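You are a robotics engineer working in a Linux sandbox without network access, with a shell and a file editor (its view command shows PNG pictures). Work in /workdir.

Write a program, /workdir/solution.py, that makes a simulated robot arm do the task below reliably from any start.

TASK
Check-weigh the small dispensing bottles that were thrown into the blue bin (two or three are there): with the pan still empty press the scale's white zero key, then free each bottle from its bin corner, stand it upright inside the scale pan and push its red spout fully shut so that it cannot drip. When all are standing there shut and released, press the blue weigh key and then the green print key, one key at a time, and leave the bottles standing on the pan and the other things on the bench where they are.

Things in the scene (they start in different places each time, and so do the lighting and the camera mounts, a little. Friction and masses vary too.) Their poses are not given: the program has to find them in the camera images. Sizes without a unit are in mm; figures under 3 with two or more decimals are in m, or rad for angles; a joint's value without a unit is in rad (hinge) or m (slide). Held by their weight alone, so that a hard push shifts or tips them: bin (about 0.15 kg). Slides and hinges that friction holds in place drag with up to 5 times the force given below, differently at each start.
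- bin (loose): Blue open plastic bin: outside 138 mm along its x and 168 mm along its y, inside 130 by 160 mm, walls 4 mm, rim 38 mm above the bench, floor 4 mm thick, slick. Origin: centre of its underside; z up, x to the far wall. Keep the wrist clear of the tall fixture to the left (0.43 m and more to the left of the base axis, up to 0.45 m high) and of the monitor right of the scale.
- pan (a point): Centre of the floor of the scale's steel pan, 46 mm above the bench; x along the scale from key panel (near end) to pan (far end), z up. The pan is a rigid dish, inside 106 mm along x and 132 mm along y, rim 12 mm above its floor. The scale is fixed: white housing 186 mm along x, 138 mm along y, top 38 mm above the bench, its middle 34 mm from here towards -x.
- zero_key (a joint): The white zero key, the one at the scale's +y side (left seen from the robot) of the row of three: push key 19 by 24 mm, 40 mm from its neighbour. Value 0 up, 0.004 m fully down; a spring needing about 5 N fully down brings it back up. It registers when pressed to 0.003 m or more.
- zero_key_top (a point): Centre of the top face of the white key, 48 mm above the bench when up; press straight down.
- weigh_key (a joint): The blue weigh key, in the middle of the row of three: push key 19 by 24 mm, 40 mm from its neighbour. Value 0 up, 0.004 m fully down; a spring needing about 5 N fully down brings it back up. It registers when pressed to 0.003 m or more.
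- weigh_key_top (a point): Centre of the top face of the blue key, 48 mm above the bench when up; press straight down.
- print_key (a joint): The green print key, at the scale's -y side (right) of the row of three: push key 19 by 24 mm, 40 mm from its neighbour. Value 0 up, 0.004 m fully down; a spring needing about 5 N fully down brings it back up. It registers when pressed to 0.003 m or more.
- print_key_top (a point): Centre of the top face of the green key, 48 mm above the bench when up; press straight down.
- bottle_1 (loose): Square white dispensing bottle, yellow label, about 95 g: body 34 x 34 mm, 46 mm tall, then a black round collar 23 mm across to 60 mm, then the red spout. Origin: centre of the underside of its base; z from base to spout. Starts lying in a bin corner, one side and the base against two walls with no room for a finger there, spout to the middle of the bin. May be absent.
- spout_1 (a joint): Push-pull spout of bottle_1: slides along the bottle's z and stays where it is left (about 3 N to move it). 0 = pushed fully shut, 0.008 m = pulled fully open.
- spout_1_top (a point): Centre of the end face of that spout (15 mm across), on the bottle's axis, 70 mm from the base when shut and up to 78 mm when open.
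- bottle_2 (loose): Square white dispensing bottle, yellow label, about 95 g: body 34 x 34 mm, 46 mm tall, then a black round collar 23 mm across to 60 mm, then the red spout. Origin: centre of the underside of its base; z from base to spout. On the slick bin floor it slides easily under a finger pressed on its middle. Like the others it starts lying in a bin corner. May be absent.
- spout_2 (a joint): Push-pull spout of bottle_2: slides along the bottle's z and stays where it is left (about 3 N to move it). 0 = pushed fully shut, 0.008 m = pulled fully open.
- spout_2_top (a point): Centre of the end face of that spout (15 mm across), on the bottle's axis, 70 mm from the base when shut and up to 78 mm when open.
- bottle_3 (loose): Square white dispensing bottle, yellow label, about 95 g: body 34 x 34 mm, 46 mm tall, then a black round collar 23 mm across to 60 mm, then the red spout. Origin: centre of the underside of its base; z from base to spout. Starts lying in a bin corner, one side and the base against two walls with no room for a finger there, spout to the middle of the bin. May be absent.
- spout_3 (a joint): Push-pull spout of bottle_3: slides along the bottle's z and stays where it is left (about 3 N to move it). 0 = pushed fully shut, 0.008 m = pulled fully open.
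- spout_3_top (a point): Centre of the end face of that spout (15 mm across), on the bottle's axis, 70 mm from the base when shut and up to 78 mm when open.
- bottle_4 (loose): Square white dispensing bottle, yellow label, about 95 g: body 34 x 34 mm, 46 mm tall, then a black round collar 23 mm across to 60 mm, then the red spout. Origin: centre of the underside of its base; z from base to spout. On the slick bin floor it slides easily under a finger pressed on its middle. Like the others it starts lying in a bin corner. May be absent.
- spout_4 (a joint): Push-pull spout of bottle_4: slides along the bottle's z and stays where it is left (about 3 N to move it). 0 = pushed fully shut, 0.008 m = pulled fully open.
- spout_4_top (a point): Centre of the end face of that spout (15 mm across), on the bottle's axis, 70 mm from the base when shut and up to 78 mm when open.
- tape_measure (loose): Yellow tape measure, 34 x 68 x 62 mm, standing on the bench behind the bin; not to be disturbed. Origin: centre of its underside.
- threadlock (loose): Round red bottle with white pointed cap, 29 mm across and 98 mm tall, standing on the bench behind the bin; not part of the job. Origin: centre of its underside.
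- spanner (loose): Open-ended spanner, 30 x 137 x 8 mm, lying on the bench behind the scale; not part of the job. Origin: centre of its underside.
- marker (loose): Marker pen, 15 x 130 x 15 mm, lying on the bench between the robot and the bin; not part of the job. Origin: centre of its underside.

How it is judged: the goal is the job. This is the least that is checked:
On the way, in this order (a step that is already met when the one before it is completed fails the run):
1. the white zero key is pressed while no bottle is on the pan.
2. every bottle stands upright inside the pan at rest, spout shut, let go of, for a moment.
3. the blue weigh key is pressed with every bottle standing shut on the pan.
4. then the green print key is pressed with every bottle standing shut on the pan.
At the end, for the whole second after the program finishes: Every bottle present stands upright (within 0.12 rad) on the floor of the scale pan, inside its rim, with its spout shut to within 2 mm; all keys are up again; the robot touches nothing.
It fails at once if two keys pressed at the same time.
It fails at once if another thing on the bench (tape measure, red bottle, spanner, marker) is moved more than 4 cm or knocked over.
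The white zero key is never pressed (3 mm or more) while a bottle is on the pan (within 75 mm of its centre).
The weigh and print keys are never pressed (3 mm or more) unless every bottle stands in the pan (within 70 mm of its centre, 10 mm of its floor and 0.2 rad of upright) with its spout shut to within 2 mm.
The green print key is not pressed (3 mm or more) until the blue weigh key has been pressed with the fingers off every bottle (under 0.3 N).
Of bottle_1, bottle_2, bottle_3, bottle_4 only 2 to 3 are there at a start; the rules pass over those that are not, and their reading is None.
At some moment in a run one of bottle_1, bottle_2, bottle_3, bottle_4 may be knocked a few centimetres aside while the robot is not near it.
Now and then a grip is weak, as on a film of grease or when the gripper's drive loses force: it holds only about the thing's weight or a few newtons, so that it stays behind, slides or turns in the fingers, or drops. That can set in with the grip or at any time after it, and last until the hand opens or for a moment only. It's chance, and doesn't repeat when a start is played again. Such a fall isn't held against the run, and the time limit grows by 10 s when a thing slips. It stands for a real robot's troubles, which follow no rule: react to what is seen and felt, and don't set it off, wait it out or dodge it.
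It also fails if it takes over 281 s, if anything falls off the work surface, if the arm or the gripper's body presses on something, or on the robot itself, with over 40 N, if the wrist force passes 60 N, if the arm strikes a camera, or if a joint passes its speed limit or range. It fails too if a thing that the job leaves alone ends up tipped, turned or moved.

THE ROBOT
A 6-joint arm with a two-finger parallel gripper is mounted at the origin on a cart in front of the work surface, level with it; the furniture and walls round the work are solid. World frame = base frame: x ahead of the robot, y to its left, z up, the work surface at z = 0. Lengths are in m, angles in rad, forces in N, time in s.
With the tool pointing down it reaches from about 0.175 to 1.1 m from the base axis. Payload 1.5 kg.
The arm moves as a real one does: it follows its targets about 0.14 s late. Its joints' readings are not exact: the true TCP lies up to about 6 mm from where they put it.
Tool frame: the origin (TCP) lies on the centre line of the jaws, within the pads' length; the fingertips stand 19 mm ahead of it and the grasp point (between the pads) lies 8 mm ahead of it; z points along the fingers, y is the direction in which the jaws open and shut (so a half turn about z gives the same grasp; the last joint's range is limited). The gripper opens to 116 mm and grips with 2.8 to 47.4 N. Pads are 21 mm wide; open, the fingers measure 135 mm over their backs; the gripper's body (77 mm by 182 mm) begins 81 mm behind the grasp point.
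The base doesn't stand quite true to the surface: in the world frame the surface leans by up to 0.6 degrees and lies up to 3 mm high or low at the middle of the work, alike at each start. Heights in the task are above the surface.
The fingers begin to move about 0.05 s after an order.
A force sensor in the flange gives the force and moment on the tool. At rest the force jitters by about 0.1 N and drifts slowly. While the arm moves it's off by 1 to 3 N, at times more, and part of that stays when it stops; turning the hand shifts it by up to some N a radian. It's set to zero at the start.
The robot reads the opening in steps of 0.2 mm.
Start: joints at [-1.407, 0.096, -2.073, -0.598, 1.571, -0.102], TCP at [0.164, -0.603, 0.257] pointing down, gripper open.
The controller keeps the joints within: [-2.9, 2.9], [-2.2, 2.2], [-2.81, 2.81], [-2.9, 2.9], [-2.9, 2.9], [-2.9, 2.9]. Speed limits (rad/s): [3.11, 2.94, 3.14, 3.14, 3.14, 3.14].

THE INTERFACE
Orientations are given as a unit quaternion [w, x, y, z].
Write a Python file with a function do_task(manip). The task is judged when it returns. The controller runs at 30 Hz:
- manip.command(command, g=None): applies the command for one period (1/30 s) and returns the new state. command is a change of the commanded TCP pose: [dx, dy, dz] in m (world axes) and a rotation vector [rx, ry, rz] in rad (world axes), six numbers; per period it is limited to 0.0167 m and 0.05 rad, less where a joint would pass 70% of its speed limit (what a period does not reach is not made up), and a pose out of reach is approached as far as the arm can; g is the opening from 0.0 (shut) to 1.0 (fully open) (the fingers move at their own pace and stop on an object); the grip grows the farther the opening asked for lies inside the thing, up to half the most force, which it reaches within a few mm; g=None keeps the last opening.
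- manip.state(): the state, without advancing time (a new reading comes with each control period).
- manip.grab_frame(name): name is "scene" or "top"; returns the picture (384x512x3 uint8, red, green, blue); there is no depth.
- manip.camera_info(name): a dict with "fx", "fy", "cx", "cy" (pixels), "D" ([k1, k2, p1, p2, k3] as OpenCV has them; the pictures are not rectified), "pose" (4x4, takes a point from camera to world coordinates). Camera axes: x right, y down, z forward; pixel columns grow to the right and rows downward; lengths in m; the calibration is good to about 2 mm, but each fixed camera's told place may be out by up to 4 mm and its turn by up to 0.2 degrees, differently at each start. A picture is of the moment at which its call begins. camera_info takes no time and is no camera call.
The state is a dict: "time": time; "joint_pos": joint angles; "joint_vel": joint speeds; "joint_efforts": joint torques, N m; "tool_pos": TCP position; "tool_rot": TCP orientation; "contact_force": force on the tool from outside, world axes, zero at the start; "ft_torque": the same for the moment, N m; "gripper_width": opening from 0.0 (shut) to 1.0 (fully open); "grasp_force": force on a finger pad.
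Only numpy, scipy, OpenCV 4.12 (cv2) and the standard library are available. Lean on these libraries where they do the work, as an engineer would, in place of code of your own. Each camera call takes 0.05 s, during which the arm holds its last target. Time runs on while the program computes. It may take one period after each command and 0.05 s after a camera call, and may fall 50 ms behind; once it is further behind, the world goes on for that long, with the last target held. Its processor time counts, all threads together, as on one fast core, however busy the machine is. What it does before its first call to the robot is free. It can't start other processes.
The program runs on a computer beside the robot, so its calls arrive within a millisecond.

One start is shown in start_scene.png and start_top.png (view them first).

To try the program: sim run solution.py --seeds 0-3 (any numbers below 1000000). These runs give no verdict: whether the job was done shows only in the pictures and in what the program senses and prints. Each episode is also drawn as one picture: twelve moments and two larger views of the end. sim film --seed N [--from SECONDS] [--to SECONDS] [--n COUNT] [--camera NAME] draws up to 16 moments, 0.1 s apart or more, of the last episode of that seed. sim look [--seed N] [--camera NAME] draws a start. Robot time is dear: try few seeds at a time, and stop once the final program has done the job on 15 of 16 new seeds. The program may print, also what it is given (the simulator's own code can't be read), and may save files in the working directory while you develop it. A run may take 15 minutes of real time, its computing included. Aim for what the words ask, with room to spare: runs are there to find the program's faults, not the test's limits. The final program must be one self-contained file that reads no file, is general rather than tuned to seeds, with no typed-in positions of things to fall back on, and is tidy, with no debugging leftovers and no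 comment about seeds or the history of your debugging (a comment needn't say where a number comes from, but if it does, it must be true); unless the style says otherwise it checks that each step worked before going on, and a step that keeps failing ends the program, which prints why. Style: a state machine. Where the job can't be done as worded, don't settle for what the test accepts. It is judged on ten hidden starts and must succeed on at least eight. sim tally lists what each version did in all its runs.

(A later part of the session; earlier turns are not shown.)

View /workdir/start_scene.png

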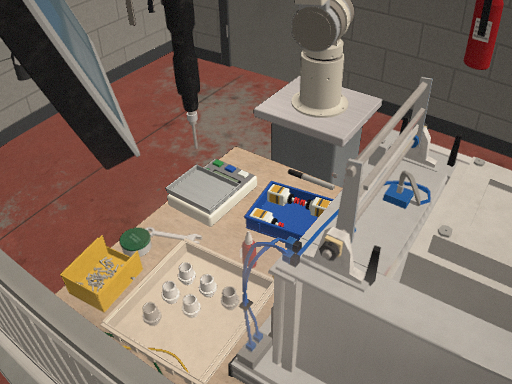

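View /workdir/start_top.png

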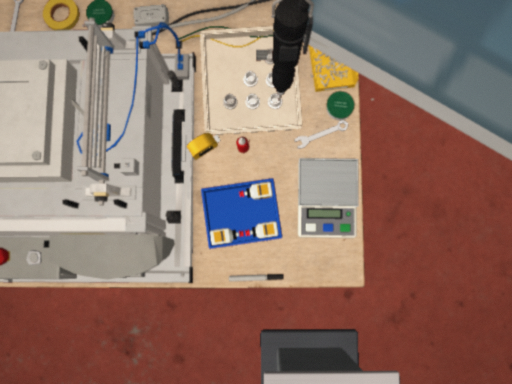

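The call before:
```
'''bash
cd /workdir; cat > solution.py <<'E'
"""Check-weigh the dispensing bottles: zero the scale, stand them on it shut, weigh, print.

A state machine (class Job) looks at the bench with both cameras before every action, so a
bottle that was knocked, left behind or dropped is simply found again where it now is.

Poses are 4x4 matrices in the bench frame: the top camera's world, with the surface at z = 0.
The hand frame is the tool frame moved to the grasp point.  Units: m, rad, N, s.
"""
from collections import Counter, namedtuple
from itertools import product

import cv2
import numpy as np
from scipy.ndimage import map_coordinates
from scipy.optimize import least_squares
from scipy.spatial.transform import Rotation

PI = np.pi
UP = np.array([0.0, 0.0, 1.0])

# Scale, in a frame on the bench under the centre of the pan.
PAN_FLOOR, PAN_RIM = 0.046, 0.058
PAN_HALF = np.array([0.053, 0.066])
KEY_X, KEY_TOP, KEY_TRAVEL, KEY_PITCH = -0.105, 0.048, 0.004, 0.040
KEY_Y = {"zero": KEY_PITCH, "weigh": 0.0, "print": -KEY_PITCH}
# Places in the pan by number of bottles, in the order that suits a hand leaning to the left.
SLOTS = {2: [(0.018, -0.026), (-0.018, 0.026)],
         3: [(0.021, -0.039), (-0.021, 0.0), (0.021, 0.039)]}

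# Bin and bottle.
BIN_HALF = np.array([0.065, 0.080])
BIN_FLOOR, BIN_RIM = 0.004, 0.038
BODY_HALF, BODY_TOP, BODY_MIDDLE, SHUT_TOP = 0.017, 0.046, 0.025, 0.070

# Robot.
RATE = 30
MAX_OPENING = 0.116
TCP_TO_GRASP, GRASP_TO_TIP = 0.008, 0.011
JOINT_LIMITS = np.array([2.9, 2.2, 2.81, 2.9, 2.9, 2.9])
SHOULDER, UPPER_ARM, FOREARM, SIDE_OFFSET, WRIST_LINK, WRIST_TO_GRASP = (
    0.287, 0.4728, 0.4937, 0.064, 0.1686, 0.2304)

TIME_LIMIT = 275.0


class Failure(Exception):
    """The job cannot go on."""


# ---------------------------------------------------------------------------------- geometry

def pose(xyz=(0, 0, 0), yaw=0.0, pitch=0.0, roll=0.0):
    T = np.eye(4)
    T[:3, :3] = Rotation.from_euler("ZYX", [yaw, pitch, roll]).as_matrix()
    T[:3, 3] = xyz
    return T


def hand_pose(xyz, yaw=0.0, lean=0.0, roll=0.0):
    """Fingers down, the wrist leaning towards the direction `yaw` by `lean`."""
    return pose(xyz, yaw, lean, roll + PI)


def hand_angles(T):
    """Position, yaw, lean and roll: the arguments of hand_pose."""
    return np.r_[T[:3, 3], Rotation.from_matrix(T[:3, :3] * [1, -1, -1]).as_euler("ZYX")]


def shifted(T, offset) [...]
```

```text
d/start14968.pkl 0.34 [0.5421 0.006 ] -0.072 [0.543  0.2324] [array([0.691 , 0.3064])]
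    lying [-0.0474 -0.0793  0.021 ] [-0.0094  1.      0.    ] [1441.7293    0.8075] [1450.3515    0.8078] [ 0.0002  0.0007 -0.001 ] [-0.0365  0.0512]
    lying [-0.0463  0.079   0.021 ] [-0.0225 -0.9997  0.    ] [781.385    0.7439] [809.4714   0.7619] [ 0.0006 -0.0004  0.0034] [ 0.0728 -0.002 ]
    lying [0.0485 0.0801 0.021 ] [-0.0249 -0.9997  0.    ] [757.2897   0.7254] [795.4185   0.7543] [0.0001 0.0004 0.0038] [ 0.0862 -0.0508]
[Transfer(bottle=Bottle(pose=array([[ 0.    , -0.9983,  0.0586,  0.4903],
       [ 0.    ,  0.0586,  0.9983,  0.1565],
       [-1.    ,  0.    ,  0.    ,  0.021 ],
       [ 0.    ,  0.    ,  0.    ,  1.    ]]), stance='lying'), grasp=Grasp(hand=array([[-0.5  ,  0.   ,  0.866, -0.005],
       [ 0.   ,  1.   ,  0.   ,  0.   ],
       [-0.866,  0.   , -0.5  ,  0.029],
       [ 0.   ,  0.   ,  0.   ,  1.   ]]), width=0.034), opening=0.054000000000000006, target=array([[-0.0717,  0.9974,  0.    ,  0.5602],
       [-0.9974, -0.0717,  0.    , -0.0344],
       [ 0.    ,  0.    ,  1.    ,  0.046 ],
       [ 0.    ,  0.    ,  0.    ,  1.    ]])), Transfer(bottle=Bottle(pose=array([[ 0.    ,  0.9959, -0.0904,  0.5022],
       [-0.    , -0.0904, -0.9959,  0.3144],
       [-1.    ,  0.    ,  0.    ,  0.021 ],
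       [ 0.    ,  0.    ,  0.    ,  1.    ]]), stance='lying'), grasp=Grasp(hand=array([[-0.5  ,  0.   ,  0.866, -0.005],
       [ 0.   ,  1.   ,  0.   ,  0.   ],
       [-0.866,  0.   , -0.5  ,  0.029],
       [ 0.   ,  0.   ,  0.   ,  1.   ]]), width=0.034), opening=0.054000000000000006, target=array([[-0.0717,  0.9974,  0.    ,  0.5602],
       [-0.9974, -0.0717,  0.    , -0.0344],
       [ 0.    ,  0.    ,  1.    ,  0.046 ],
       [ 0.    ,  0.    ,  0.    ,  1.    ]])), Transfer(bottle=Bottle(pose=array([[ 0.    ,  0.9957, -0.0929,  0.5968],
       [-0.    , -0.0929, -0.9957,  0.3091],
       [-1.    ,  0.    ,  0.    ,  0.021 ],
       [ 0.    ,  0.    ,  0.    ,  1.    ]]), stance='lying'), grasp=Grasp(hand=array([[-0.5  ,  0.   ,  0.866, -0.005],
       [ 0.   ,  1.   ,  0.   ,  0.   ],
       [-0.866,  0.   , -0.5  ,  0.029],
       [ 0.   ,  0.   ,  0.   ,  1.   ]]), width=0.034), opening=0.054000000000000006, target=array([[-0.0717,  0.9974,  0.    ,  0.5602],
       [-0.9974, -0.0717,  0.    , -0.0344],
       [ 0.    ,  0.    ,  1.    ,  0.046 ],
       [ 0.    ,  0.    ,  0.    ,  1.    ]]))] 0.05354952812194824
[(np.float64(0.038), array([ 0.006 , -0.0004,  0.    ])), (np.float64(0.038), array([ 0.006 , -0.0004,  0.    ])), (np.float64(0.038), array([-0.006 ,  0.0004,  0.    ]))] 0.24729132652282715
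d/start17893.pkl 0.55 [0.584  0.0153] -0.075 [0.5005 0.2133] [array([0.6985, 0.3116])]
    lying [-0.0477 -0.0809  0.021 ] [-0.0115  0.9999  0.    ] [1091.8084    0.7166] [1326.7413    0.773 ] [0.0024 0.0008 0.0011] [-0.1025  0.0466]
    lying [-0.0463  0.078   0.021 ] [-0.0405 -0.9992  0.    ] [872.7554   0.6881] [1135.4572    0.7511] [0.0023 0.0002 0.0039] [ 0.0899 -0.0227]
    lying [ 0.047  -0.0804  0.021 ] [0.0001 1.     0.    ] [751.8401   0.6508] [616.8762   0.6346] [0.0038 0.0015 0.0016] [-0.1713  0.0715]
[Transfer(bottle=Bottle(pose=array([[ 0.    , -0.9938,  0.1112,  0.4433],
       [ 0.    ,  0.1112,  0.9938,  0.1388],
       [-1.    ,  0.    ,  0.    ,  0.021 ],
       [ 0.    ,  0.    ,  0.    ,  1.    ]]), stance='lying'), grasp=Grasp(hand=array([[-0.5  ,  0.   ,  0.866, -0.005],
       [ 0.   ,  1.   ,  0.   ,  0.   ],
       [-0.866,  0.   , -0.5  ,  0.029],
       [ 0.   ,  0.   ,  0.   ,  1.   ]]), width=0.034), opening=0.054000000000000006, target=array([[-0.0746,  0.9972,  0.    ,  0.602 ],
       [-0.9972, -0.0746,  0.    , -0.0252],
       [ 0.    ,  0.    ,  1.    ,  0.046 ],
       [ 0.    ,  0.    ,  0.    ,  1.    ]])), Transfer(bottle=Bottle(pose=array([[ 0.    ,  0.9867, -0.1626,  0.4641],
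       [-0.    , -0.1626, -0.9867,  0.2964],
       [-1.    ,  0.    ,  0.    ,  0.021 ],
       [ 0.    ,  0.    ,  0.    ,  1.    ]]), stance='lying'), grasp=Grasp(hand=array([[-0.5  ,  0.   ,  0.866, -0.005],
       [ 0.   ,  1.   ,  0.   ,  0.   ],
       [-0.866,  0.   , -0.5  ,  0.029],
       [ 0.   ,  0.   ,  0.   ,  1.   ]]), width=0.034), opening=0.054000000000000006, target=array([[-0.0746,  0.9972,  0.    ,  0.602 ],
       [-0.9972, -0.0746,  0.    , -0.0252],
       [ 0.    ,  0.    ,  1.    ,  0.046 ],
       [ 0.    ,  0.    ,  0.    ,  1.    ]])), Transfer(bottle=Bottle(pose=array([[ 0.    , -0.9925,  0.1226,  0.5372],
       [ 0.    ,  0.1226,  0.9925,  0.1277],
       [-1.    , -0.    ,  0.    ,  0.021 ],
       [ 0.    ,  0.    ,  0.    ,  1.    ]]), stance='lying'), grasp=Grasp(hand=array([[-0.5  ,  0.   ,  0.866, -0.005],
       [ 0.   ,  1.   ,  0.   ,  0.   ],
       [-0.866,  0.   , -0.5  ,  0.029],
       [ 0.   ,  0.   ,  0.   ,  1.   ]]), width=0.034), opening=0.054000000000000006, target=array([[-0.0746,  0.9972,  0.    ,  0.602 ],
       [-0.9972, -0.0746,  0.    , -0.0252],
       [ 0.    ,  0.    ,  1.    ,  0.046 ],
       [ 0.    ,  0.    ,  0.    ,  1.    ]]))] 0.05427908897399902
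[(np.float64(0.038), array([ 0.006 , -0.0007,  0.    ])), (np.float64(0.038), array([ 0.006 , -0.0007,  0.    ])), (np.float64(0.038), array([0.003 , 0.0052, 0.    ]))] 0.288712739944458
d/start18412.pkl 0.25 [0.5991 0.0045] -0.023 [0.5018 0.2375] [array([0.6849, 0.3066])]
    lying [-0.046  -0.0802  0.021 ] [-0.0127  0.9999  0.    ] [1186.5911    0.7392] [1205.1109    0.7429] [ 0.0004  0.0004 -0.0011] [-0.0867  0.0332]
    lying [0.0484 0.0787 0.021 ] [-0.0231 -0.9997  0.    ] [797.591    0.7342] [843.4112   0.7556] [-0.0004 -0.0001  0.0003] [0.0442 0.0083]
[Transfer(bottle=Bottle(pose=array([[-0.    , -0.9951, -0.0985,  0.4628],
       [ 0.    , -0.0985,  0.9951,  0.1537],
       [-1.    ,  0.    ,  0.    ,  0.021 ],
       [ 0.    ,  0.    ,  0.    ,  1.    ]]), stance='lying'), grasp=Grasp(hand=array([[-0.5  ,  0.   ,  0.866, -0.005],
       [ 0.   ,  1.   ,  0.   ,  0.   ],
       [-0.866,  0.   , -0.5  ,  0.029],
       [ 0.   ,  0.   ,  0.   ,  1.   ]]), width=0.034), opening=0.054000000000000006, target=array([[-0.0228,  0.9997,  0.    ,  0.6192],
       [-0.9997, -0.0228,  0.    , -0.0349],
       [ 0.    ,  0.    ,  1.    ,  0.046 ],
       [ 0.    ,  0.    ,  0.    ,  1.    ]])), Transfer(bottle=Bottle(pose=array([[ 0.    ,  0.998 ,  0.0629,  0.5433],
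       [-0.    ,  0.0629, -0.998 ,  0.3201],
       [-1.    ,  0.    ,  0.    ,  0.021 ],
       [ 0.    ,  0.    ,  0.    ,  1.    ]]), stance='lying'), grasp=Grasp(hand=array([[-0.5  ,  0.   ,  0.866, -0.005],
       [ 0.   ,  1.   ,  0.   ,  0.   ],
       [-0.866,  0.   , -0.5  ,  0.029],
       [ 0.   ,  0.   ,  0.   ,  1.   ]]), width=0.034), opening=0.054000000000000006, target=array([[-0.0228,  0.9997,  0.    ,  0.6192],
       [-0.9997, -0.0228,  0.    , -0.0349],
       [ 0.    ,  0.    ,  1.    ,  0.046 ],
       [ 0.    ,  0.    ,  0.    ,  1.    ]]))] 0.033087730407714844
[(np.float64(0.038), array([0.006 , 0.0005, 0.    ])), (np.float64(0.038), array([-0.0057,  0.0018,  0.    ]))] 0.24293828010559082
d/start2921.pkl 0.52 [0.5471 0.0142] -0.022 [0.4776 0.2098] [array([0.6947, 0.3064])]
    lying [-0.0471  0.0795  0.021 ] [-0.0142 -0.9999  0.    ] [791.9379   0.7171] [793.4845   0.7207] [0.     0.0001 0.0043] [ 0.0032 -0.0387]
    lying [ 0.0473 -0.0793  0.021 ] [0.0049 1.     0.    ] [850.6599   0.6843] [449.8105   0.5885] [0.0028 0.0005 0.0006] [-0.1355  0.0286]
    lying [0.0477 0.0793 0.021 ] [ 0.0105 -0.9999  0.    ] [597.5657   0.668 ] [655.1881   0.6919] [0.0022 0.0003 0.0031] [ 0.1273 -0.0411]
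[Transfer(bottle=Bottle(pose=array([[ 0.    ,  0.9975, -0.0707,  0.4351],
       [-0.    , -0.0707, -0.9975,  0.2918],
       [-1.    ,  0.    ,  0.    ,  0.021 ],
       [ 0.    ,  0.    ,  0.    ,  1.    ]]), stance='lying'), grasp=Grasp(hand=array([[-0.5  ,  0.   ,  0.866, -0.005],
       [ 0.   ,  1.   ,  0.   ,  0.   ],
       [-0.866,  0.   , -0.5  ,  0.029],
       [ 0.   ,  0.   ,  0.   ,  1.   ]]), width=0.034), opening=0.054000000000000006, target=array([[-0.0225,  0.9997,  0.    ,  0.5672],
       [-0.9997, -0.0225,  0.    , -0.0253],
       [ 0.    ,  0.    ,  1.    ,  0.046 ],
       [ 0.    ,  0.    ,  0.    ,  1.    ]])), Transfer(bottle=Bottle(pose=array([[ 0.    , -0.9981,  0.0614,  0.5203],
       [ 0.    ,  0.0614,  0.9981,  0.1279],
       [-1.    , -0.    ,  0.    ,  0.021 ],
       [ 0.    ,  0.    ,  0.    ,  1.    ]]), stance='lying'), grasp=Grasp(hand=array([[-0.5  ,  0.   ,  0.866, -0.005],
       [ 0.   ,  1.   ,  0.   ,  0.   ],
       [-0.866,  0.   , -0.5  ,  0.029],
       [ 0.   ,  0.   ,  0.   ,  1.   ]]), width=0.034), opening=0.054000000000000006, target=array([[-0.0225,  0.9997,  0.    ,  0.5672],
       [-0.9997, -0.0225,  0.    , -0.0253],
       [ 0.    ,  0.    ,  1.    ,  0.046 ],
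       [ 0.    ,  0.    ,  0.    ,  1.    ]])), Transfer(bottle=Bottle(pose=array([[ 0.    ,  0.9989, -0.0461,  0.5297],
       [-0.    , -0.0461, -0.9989,  0.2863],
       [-1.    ,  0.    ,  0.    ,  0.021 ],
       [ 0.    ,  0.    ,  0.    ,  1.    ]]), stance='lying'), grasp=Grasp(hand=array([[-0.5  ,  0.   ,  0.866, -0.005],
       [ 0.   ,  1.   ,  0.   ,  0.   ],
       [-0.866,  0.   , -0.5  ,  0.029],
       [ 0.   ,  0.   ,  0.   ,  1.   ]]), width=0.034), opening=0.054000000000000006, target=array([[-0.0225,  0.9997,  0.    ,  0.5672],
       [-0.9997, -0.0225,  0.    , -0.0253],
       [ 0.    ,  0.    ,  1.    ,  0.046 ],
       [ 0.    ,  0.    ,  0.    ,  1.    ]]))] 0.05549979209899902
[(np.float64(0.038), array([ 0.006 , -0.0003,  0.    ])), (np.float64(0.038), array([0.0003, 0.006 , 0.    ])), (np.float64(0.038), array([-0.006 ,  0.0003,  0.    ]))] 0.2480008602142334
d/start51425.pkl 0.25 [0.5592 0.0006] 0.01 [0.4982 0.2333] [array([0.7008, 0.3174])]
    lying [ 0.0478 -0.0799  0.021 ] [-0.0247  0.9997  0.    ] [1029.1086    0.7399] [731.3612   0.6539] [0.002  0.0005 0.0004] [-0.1403  0.0258]
    lying [0.0481 0.0789 0.021 ] [-0.0073 -1.      0.    ] [718.8864   0.7236] [513.3373   0.6388] [ 0.0083 -0.0012 -0.0026] [0.4914 0.0539]
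[Transfer(bottle=Bottle(pose=array([[-0.    , -0.9999, -0.0154,  0.5453],
       [ 0.    , -0.0154,  0.9999,  0.1529],
       [-1.    ,  0.    ,  0.    ,  0.021 ],
       [ 0.    ,  0.    ,  0.    ,  1.    ]]), stance='lying'), grasp=Grasp(hand=array([[-0.5  ,  0.   ,  0.866, -0.005],
       [ 0.   ,  1.   ,  0.   ,  0.   ],
       [-0.866,  0.   , -0.5  ,  0.029],
       [ 0.   ,  0.   ,  0.   ,  1.   ]]), width=0.034), opening=0.054000000000000006, target=array([[ 0.0102,  0.9999,  0.    ,  0.5806],
       [-0.9999,  0.0102,  0.    , -0.0382],
       [ 0.    ,  0.    ,  1.    ,  0.046 ],
       [ 0.    ,  0.    ,  0.    ,  1.    ]])), Transfer(bottle=Bottle(pose=array([[-0.    ,  0.9999, -0.0167,  0.5471],
       [-0.    , -0.0167, -0.9999,  0.3117],
       [-1.    ,  0.    ,  0.    ,  0.021 ],
       [ 0.    ,  0.    ,  0.    ,  1.    ]]), stance='lying'), grasp=Grasp(hand=array([[-0.5  ,  0.   ,  0.866, -0.005],
       [ 0.   ,  1.   ,  0.   ,  0.   ],
       [-0.866,  0.   , -0.5  ,  0.029],
       [ 0.   ,  0.   ,  0.   ,  1.   ]]), width=0.034), opening=0.054000000000000006, target=array([[ 0.0102,  0.9999,  0.    ,  0.5806],
       [-0.9999,  0.0102,  0.    , -0.0382],
       [ 0.    ,  0.    ,  1.    ,  0.046 ],
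       [ 0.    ,  0.    ,  0.    ,  1.    ]]))] 0.032973527908325195
[(np.float64(0.038), array([0.0001, 0.006 , 0.    ])), (np.float64(0.038), array([-0.0055,  0.0023,  0.    ]))] 0.11069464683532715
d/start70742.pkl 0.46 [0.5791 0.0068] -0.009 [0.4953 0.2094] [array([0.7007, 0.3024])]
    lying [-0.0462  0.0797  0.021 ] [-0.0136 -0.9999  0.    ] [946.3007   0.7689] [1044.3948    0.8106] [ 0.0001 -0.0003  0.0026] [0.0329 0.0014]
    lying [ 0.0472 -0.0797  0.021 ] [0.0023 1.     0.    ] [932.0645   0.7184] [590.386    0.6357] [0.0023 0.0013 0.0014] [-0.1339  0.0522]
    lying [0.0489 0.079  0.021 ] [-0.0191 -0.9998  0.    ] [587.0779   0.691 ] [560.4501   0.6847] [0.0044 0.0001 0.0066] [ 0.3194 -0.0341]
[Transfer(bottle=Bottle(pose=array([[ 0.    ,  1.    ,  0.0051,  0.4476],
       [-0.    ,  0.0051, -1.    ,  0.2882],
       [-1.    ,  0.    ,  0.    ,  0.021 ],
       [ 0.    ,  0.    ,  0.    ,  1.    ]]), stance='lying'), grasp=Grasp(hand=array([[-0.5  ,  0.   ,  0.866, -0.005],
       [ 0.   ,  1.   ,  0.   ,  0.   ],
       [-0.866,  0.   , -0.5  ,  0.029],
       [ 0.   ,  0.   ,  0.   ,  1.   ]]), width=0.034), opening=0.054000000000000006, target=array([[-0.0089,  1.    ,  0.    ,  0.5997],
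       [-1.    , -0.0089,  0.    , -0.0324],
       [ 0.    ,  0.    ,  1.    ,  0.046 ],
       [ 0.    ,  0.    ,  0.    ,  1.    ]])), Transfer(bottle=Bottle(pose=array([[-0.    , -0.9999, -0.0164,  0.544 ],
       [ 0.    , -0.0164,  0.9999,  0.1306],
       [-1.    , -0.    ,  0.    ,  0.021 ],
       [ 0.    ,  0.    ,  0.    ,  1.    ]]), stance='lying'), grasp=Grasp(hand=array([[-0.5  ,  0.   ,  0.866, -0.005],
       [ 0.   ,  1.   ,  0.   ,  0.   ],
       [-0.866,  0.   , -0.5  ,  0.029],
       [ 0.   ,  0.   ,  0.   ,  1.   ]]), width=0.034), opening=0.054000000000000006, target=array([[-0.0089,  1.    ,  0.    ,  0.5997],
       [-1.    , -0.0089,  0.    , -0.0324],
       [ 0.    ,  0.    ,  1.    ,  0.046 ],
       [ 0.    ,  0.    ,  0.    ,  1.    ]])), Transfer(bottle=Bottle(pose=array([[-0.    ,  1.    , -0.0004,  0.5428],
       [-0.    , -0.0004, -1.    ,  0.2893],
       [-1.    ,  0.    ,  0.    ,  0.021 ],
       [ 0.    ,  0.    ,  0.    ,  1.    ]]), stance='lying'), grasp=Grasp(hand=array([[-0.5  ,  0.   ,  0.866, -0.005],
       [ 0.   ,  1.   ,  0.   ,  0.   ],
       [-0.866,  0.   , -0.5  ,  0.029],
       [ 0.   ,  0.   ,  0.   ,  1.   ]]), width=0.034), opening=0.054000000000000006, target=array([[-0.0089,  1.    ,  0.    ,  0.5997],
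       [-1.    , -0.0089,  0.    , -0.0324],
       [ 0.    ,  0.    ,  1.    ,  0.046 ],
       [ 0.    ,  0.    ,  0.    ,  1.    ]]))] 0.05368661880493164
[(np.float64(0.038), array([0.006 , 0.0001, 0.    ])), (np.float64(0.038), array([-0.0001,  0.006 ,  0.    ])), (np.float64(0.038), array([-0.0056,  0.0022,  0.    ]))] 0.2520768642425537
d/start72961.pkl 0.22 [0.5908 0.007 ] 0.068 [0.5081 0.1973] [array([0.6868, 0.3083])]
    lying [-0.0475 -0.0793  0.021 ] [0.0044 1.     0.    ] [1307.1549    0.7702] [1286.9275    0.7655] [ 0.0002  0.0007 -0.0018] [-0.0608  0.0604]
    lying [ 0.0478 -0.0795  0.021 ] [-0.0237  0.9997  0.    ] [1010.4865    0.7154] [773.5805   0.6676] [0.0016 0.0006 0.0005] [-0.1189  0.0267]
[Transfer(bottle=Bottle(pose=array([[ 0.    , -0.9958,  0.0918,  0.4539],
       [ 0.    ,  0.0918,  0.9958,  0.1224],
       [-1.    , -0.    ,  0.    ,  0.021 ],
       [ 0.    ,  0.    ,  0.    ,  1.    ]]), stance='lying'), grasp=Grasp(hand=array([[-0.5  ,  0.   ,  0.866, -0.005],
       [ 0.   ,  1.   ,  0.   ,  0.   ],
       [-0.866,  0.   , -0.5  ,  0.029],
       [ 0.   ,  0.   ,  0.   ,  1.   ]]), width=0.034), opening=0.054000000000000006, target=array([[ 0.0681,  0.9977,  0.    ,  0.6144],
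       [-0.9977,  0.0681,  0.    , -0.0304],
       [ 0.    ,  0.    ,  1.    ,  0.046 ],
       [ 0.    ,  0.    ,  0.    ,  1.    ]])), Transfer(bottle=Bottle(pose=array([[ 0.    , -0.998 ,  0.0638,  0.5488],
       [ 0.    ,  0.0638,  0.998 ,  0.1139],
       [-1.    , -0.    ,  0.    ,  0.021 ],
       [ 0.    ,  0.    ,  0.    ,  1.    ]]), stance='lying'), grasp=Grasp(hand=array([[-0.5  ,  0.   ,  0.866, -0.005],
       [ 0.   ,  1.   ,  0.   ,  0.   ],
       [-0.866,  0.   , -0.5  ,  0.029],
       [ 0.   ,  0.   ,  0.   ,  1.   ]]), width=0.034), opening=0.054000000000000006, target=array([[ 0.0681,  0.9977,  0.    ,  0.6144],
       [-0.9977,  0.0681,  0.    , -0.0304],
       [ 0.    ,  0.    ,  1.    ,  0.046 ],
       [ 0.    ,  0.    ,  0.    ,  1.    ]]))] 0.03311634063720703
[(np.float64(0.038), array([ 0.006 , -0.0005,  0.    ])), (np.float64(0.038), array([0.0005, 0.006 , 0.    ]))] 0.2400970458984375
d/start74072.pkl 0.43 [0.5582 0.0126] -0.018 [0.5157 0.2427] [array([0.6929, 0.3232])]
    lying [-0.0483 -0.0805  0.021 ] [-0.0124  0.9999  0.    ] [1300.1462    0.7536] [1530.9024    0.8062] [0.0029 0.0014 0.0022] [-0.1173  0.0297]
    lying [-0.0469  0.0787  0.021 ] [-0.0178 -0.9998  0.    ] [945.6672   0.7899] [1007.4026    0.8265] [-0.      0.0005  0.0092] [ 0.061  -0.0862]
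    lying [ 0.0456 -0.08    0.021 ] [0.0081 1.     0.    ] [755.7453   0.6821] [430.0724   0.5924] [0.0052 0.0024 0.0026] [-0.2294  0.0732]
[Transfer(bottle=Bottle(pose=array([[-0.    , -0.9895, -0.1445,  0.4785],
       [ 0.    , -0.1445,  0.9895,  0.1565],
       [-1.    ,  0.    ,  0.    ,  0.021 ],
       [ 0.    ,  0.    ,  0.    ,  1.    ]]), stance='lying'), grasp=Grasp(hand=array([[-0.5  ,  0.   ,  0.866, -0.005],
       [ 0.   ,  1.   ,  0.   ,  0.   ],
       [-0.866,  0.   , -0.5  ,  0.029],
       [ 0.   ,  0.   ,  0.   ,  1.   ]]), width=0.034), opening=0.054000000000000006, target=array([[-0.0184,  0.9998,  0.    ,  0.5784],
       [-0.9998, -0.0184,  0.    , -0.0267],
       [ 0.    ,  0.    ,  1.    ,  0.046 ],
       [ 0.    ,  0.    ,  0.    ,  1.    ]])), Transfer(bottle=Bottle(pose=array([[ 0.    ,  0.9934,  0.1145,  0.4589],
       [-0.    ,  0.1145, -0.9934,  0.3145],
       [-1.    ,  0.    ,  0.    ,  0.021 ],
       [ 0.    ,  0.    ,  0.    ,  1.    ]]), stance='lying'), grasp=Grasp(hand=array([[-0.5  ,  0.   ,  0.866, -0.005],
       [ 0.   ,  1.   ,  0.   ,  0.   ],
       [-0.866,  0.   , -0.5  ,  0.029],
       [ 0.   ,  0.   ,  0.   ,  1.   ]]), width=0.034), opening=0.054000000000000006, target=array([[-0.0184,  0.9998,  0.    ,  0.5784],
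       [-0.9998, -0.0184,  0.    , -0.0267],
       [ 0.    ,  0.    ,  1.    ,  0.046 ],
       [ 0.    ,  0.    ,  0.    ,  1.    ]])), Transfer(bottle=Bottle(pose=array([[-0.    , -0.9923, -0.1241,  0.5715],
       [ 0.    , -0.1241,  0.9923,  0.1694],
       [-1.    ,  0.    ,  0.    ,  0.021 ],
       [ 0.    ,  0.    ,  0.    ,  1.    ]]), stance='lying'), grasp=Grasp(hand=array([[-0.5  ,  0.   ,  0.866, -0.005],
       [ 0.   ,  1.   ,  0.   ,  0.   ],
       [-0.866,  0.   , -0.5  ,  0.029],
       [ 0.   ,  0.   ,  0.   ,  1.   ]]), width=0.034), opening=0.054000000000000006, target=array([[-0.0184,  0.9998,  0.    ,  0.5784],
       [-0.9998, -0.0184,  0.    , -0.0267],
       [ 0.    ,  0.    ,  1.    ,  0.046 ],
       [ 0.    ,  0.    ,  0.    ,  1.    ]]))] 0.0533137321472168
[(np.float64(0.038), array([0.0059, 0.0008, 0.    ])), (np.float64(0.038), array([0.0059, 0.0008, 0.    ])), (np.float64(0.038), array([0.0015, 0.0058, 0.    ]))] 0.2808845043182373
d/start86580.pkl 0.32 [0.5482 0.0214] 0.08 [0.5239 0.2017] [array([0.6944, 0.3115])]
    lying [-0.0475 -0.0793  0.021 ] [0.0134 0.9999 0.    ] [1260.3889    0.7523] [1282.4223    0.7597] [ 0.0009  0.0006 -0.0006] [-0.0809  0.0438]
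    lying [-0.047   0.0793  0.021 ] [-0.0043 -1.      0.    ] [1248.3933    0.7619] [1266.6754    0.7692] [0.0012 0.0001 0.0008] [ 0.0642 -0.0055]
    lying [0.0474 0.0787 0.021 ] [ 0.0028 -1.      0.    ] [995.7213   0.7187] [809.0518   0.6585] [ 0.0024 -0.      0.0014] [0.0938 0.0054]
[Transfer(bottle=Bottle(pose=array([[ 0.    , -0.998 ,  0.0633,  0.4725],
       [ 0.    ,  0.0633,  0.998 ,  0.1248],
       [-1.    ,  0.    ,  0.    ,  0.021 ],
       [ 0.    ,  0.    ,  0.    ,  1.    ]]), stance='lying'), grasp=Grasp(hand=array([[-0.5  ,  0.   ,  0.866, -0.005],
       [ 0.   ,  1.   ,  0.   ,  0.   ],
       [-0.866,  0.   , -0.5  ,  0.029],
       [ 0.   ,  0.   ,  0.   ,  1.   ]]), width=0.034), opening=0.054000000000000006, target=array([[ 0.08  ,  0.9968,  0.    ,  0.5723],
       [-0.9968,  0.08  ,  0.    , -0.0158],
       [ 0.    ,  0.    ,  1.    ,  0.046 ],
       [ 0.    ,  0.    ,  0.    ,  1.    ]])), Transfer(bottle=Bottle(pose=array([[ 0.    ,  0.9985, -0.0542,  0.4809],
       [-0.    , -0.0542, -0.9985,  0.2832],
       [-1.    ,  0.    ,  0.    ,  0.021 ],
       [ 0.    ,  0.    ,  0.    ,  1.    ]]), stance='lying'), grasp=Grasp(hand=array([[-0.5  ,  0.   ,  0.866, -0.005],
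       [ 0.   ,  1.   ,  0.   ,  0.   ],
       [-0.866,  0.   , -0.5  ,  0.029],
       [ 0.   ,  0.   ,  0.   ,  1.   ]]), width=0.034), opening=0.054000000000000006, target=array([[ 0.08  ,  0.9968,  0.    ,  0.5723],
       [-0.9968,  0.08  ,  0.    , -0.0158],
       [ 0.    ,  0.    ,  1.    ,  0.046 ],
       [ 0.    ,  0.    ,  0.    ,  1.    ]])), Transfer(bottle=Bottle(pose=array([[ 0.    ,  0.9989, -0.0472,  0.5752],
       [-0.    , -0.0472, -0.9989,  0.2778],
       [-1.    ,  0.    ,  0.    ,  0.021 ],
       [ 0.    ,  0.    ,  0.    ,  1.    ]]), stance='lying'), grasp=Grasp(hand=array([[-0.5  ,  0.   ,  0.866, -0.005],
       [ 0.   ,  1.   ,  0.   ,  0.   ],
       [-0.866,  0.   , -0.5  ,  0.029],
       [ 0.   ,  0.   ,  0.   ,  1.   ]]), width=0.034), opening=0.054000000000000006, target=array([[ 0.08  ,  0.9968,  0.    ,  0.5723],
       [-0.9968,  0.08  ,  0.    , -0.0158],
       [ 0.    ,  0.    ,  1.    ,  0.046 ],
       [ 0.    ,  0.    ,  0.    ,  1.    ]]))] 0.05364108085632324
[(np.float64(0.038), array([ 0.006 , -0.0003,  0.    ])), (np.float64(0.038), array([ 0.006 , -0.0003,  0.    ])), (np.float64(0.038), array([-0.0054,  0.0026,  0.    ]))] 0.25072240829467773
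d/start88947.pkl 0.33 [0.5779 0.0087] -0.064 [0.5517 0.2235] [array([0.686 , 0.3219])]
    lying [-0.0473 -0.0784  0.021 ] [-0.0127  0.9999  0.    ] [1138.3967    0.726 ] [1114.2501    0.72  ] [-0.0004  0.0006 -0.0018] [-0.0205  0.0551]
    lying [ 0.0484 -0.0783  0.021 ] [-0.0348  0.9994  0.    ] [802.768    0.6565] [787.6657   0.6567] [ 0.0007  0.0004 -0.0012] [-0.0966  0.0383]
[Transfer(bottle=Bottle(pose=array([[ 0.    , -0.9932,  0.1167,  0.4946],
       [ 0.    ,  0.1167,  0.9932,  0.1519],
       [-1.    ,  0.    ,  0.    ,  0.021 ],
       [ 0.    ,  0.    ,  0.    ,  1.    ]]), stance='lying'), grasp=Grasp(hand=array([[-0.5  ,  0.   ,  0.866, -0.005],
       [ 0.   ,  1.   ,  0.   ,  0.   ],
       [-0.866,  0.   , -0.5  ,  0.029],
       [ 0.   ,  0.   ,  0.   ,  1.   ]]), width=0.034), opening=0.054000000000000006, target=array([[-0.0637,  0.998 ,  0.    ,  0.5964],
       [-0.998 , -0.0637,  0.    , -0.0316],
       [ 0.    ,  0.    ,  1.    ,  0.046 ],
       [ 0.    ,  0.    ,  0.    ,  1.    ]])), Transfer(bottle=Bottle(pose=array([[ 0.    , -0.9955,  0.0948,  0.5895],
       [ 0.    ,  0.0948,  0.9955,  0.1397],
       [-1.    ,  0.    ,  0.    ,  0.021 ],
       [ 0.    ,  0.    ,  0.    ,  1.    ]]), stance='lying'), grasp=Grasp(hand=array([[-0.5  ,  0.   ,  0.866, -0.005],
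       [ 0.   ,  1.   ,  0.   ,  0.   ],
       [-0.866,  0.   , -0.5  ,  0.029],
       [ 0.   ,  0.   ,  0.   ,  1.   ]]), width=0.034), opening=0.054000000000000006, target=array([[-0.0637,  0.998 ,  0.    ,  0.5964],
       [-0.998 , -0.0637,  0.    , -0.0316],
       [ 0.    ,  0.    ,  1.    ,  0.046 ],
       [ 0.    ,  0.    ,  0.    ,  1.    ]]))] 0.03334522247314453
[(np.float64(0.038), array([ 0.0059, -0.0008,  0.    ])), (np.float64(0.038), array([0.0008, 0.0059, 0.    ]))] 0.2593104839324951
```

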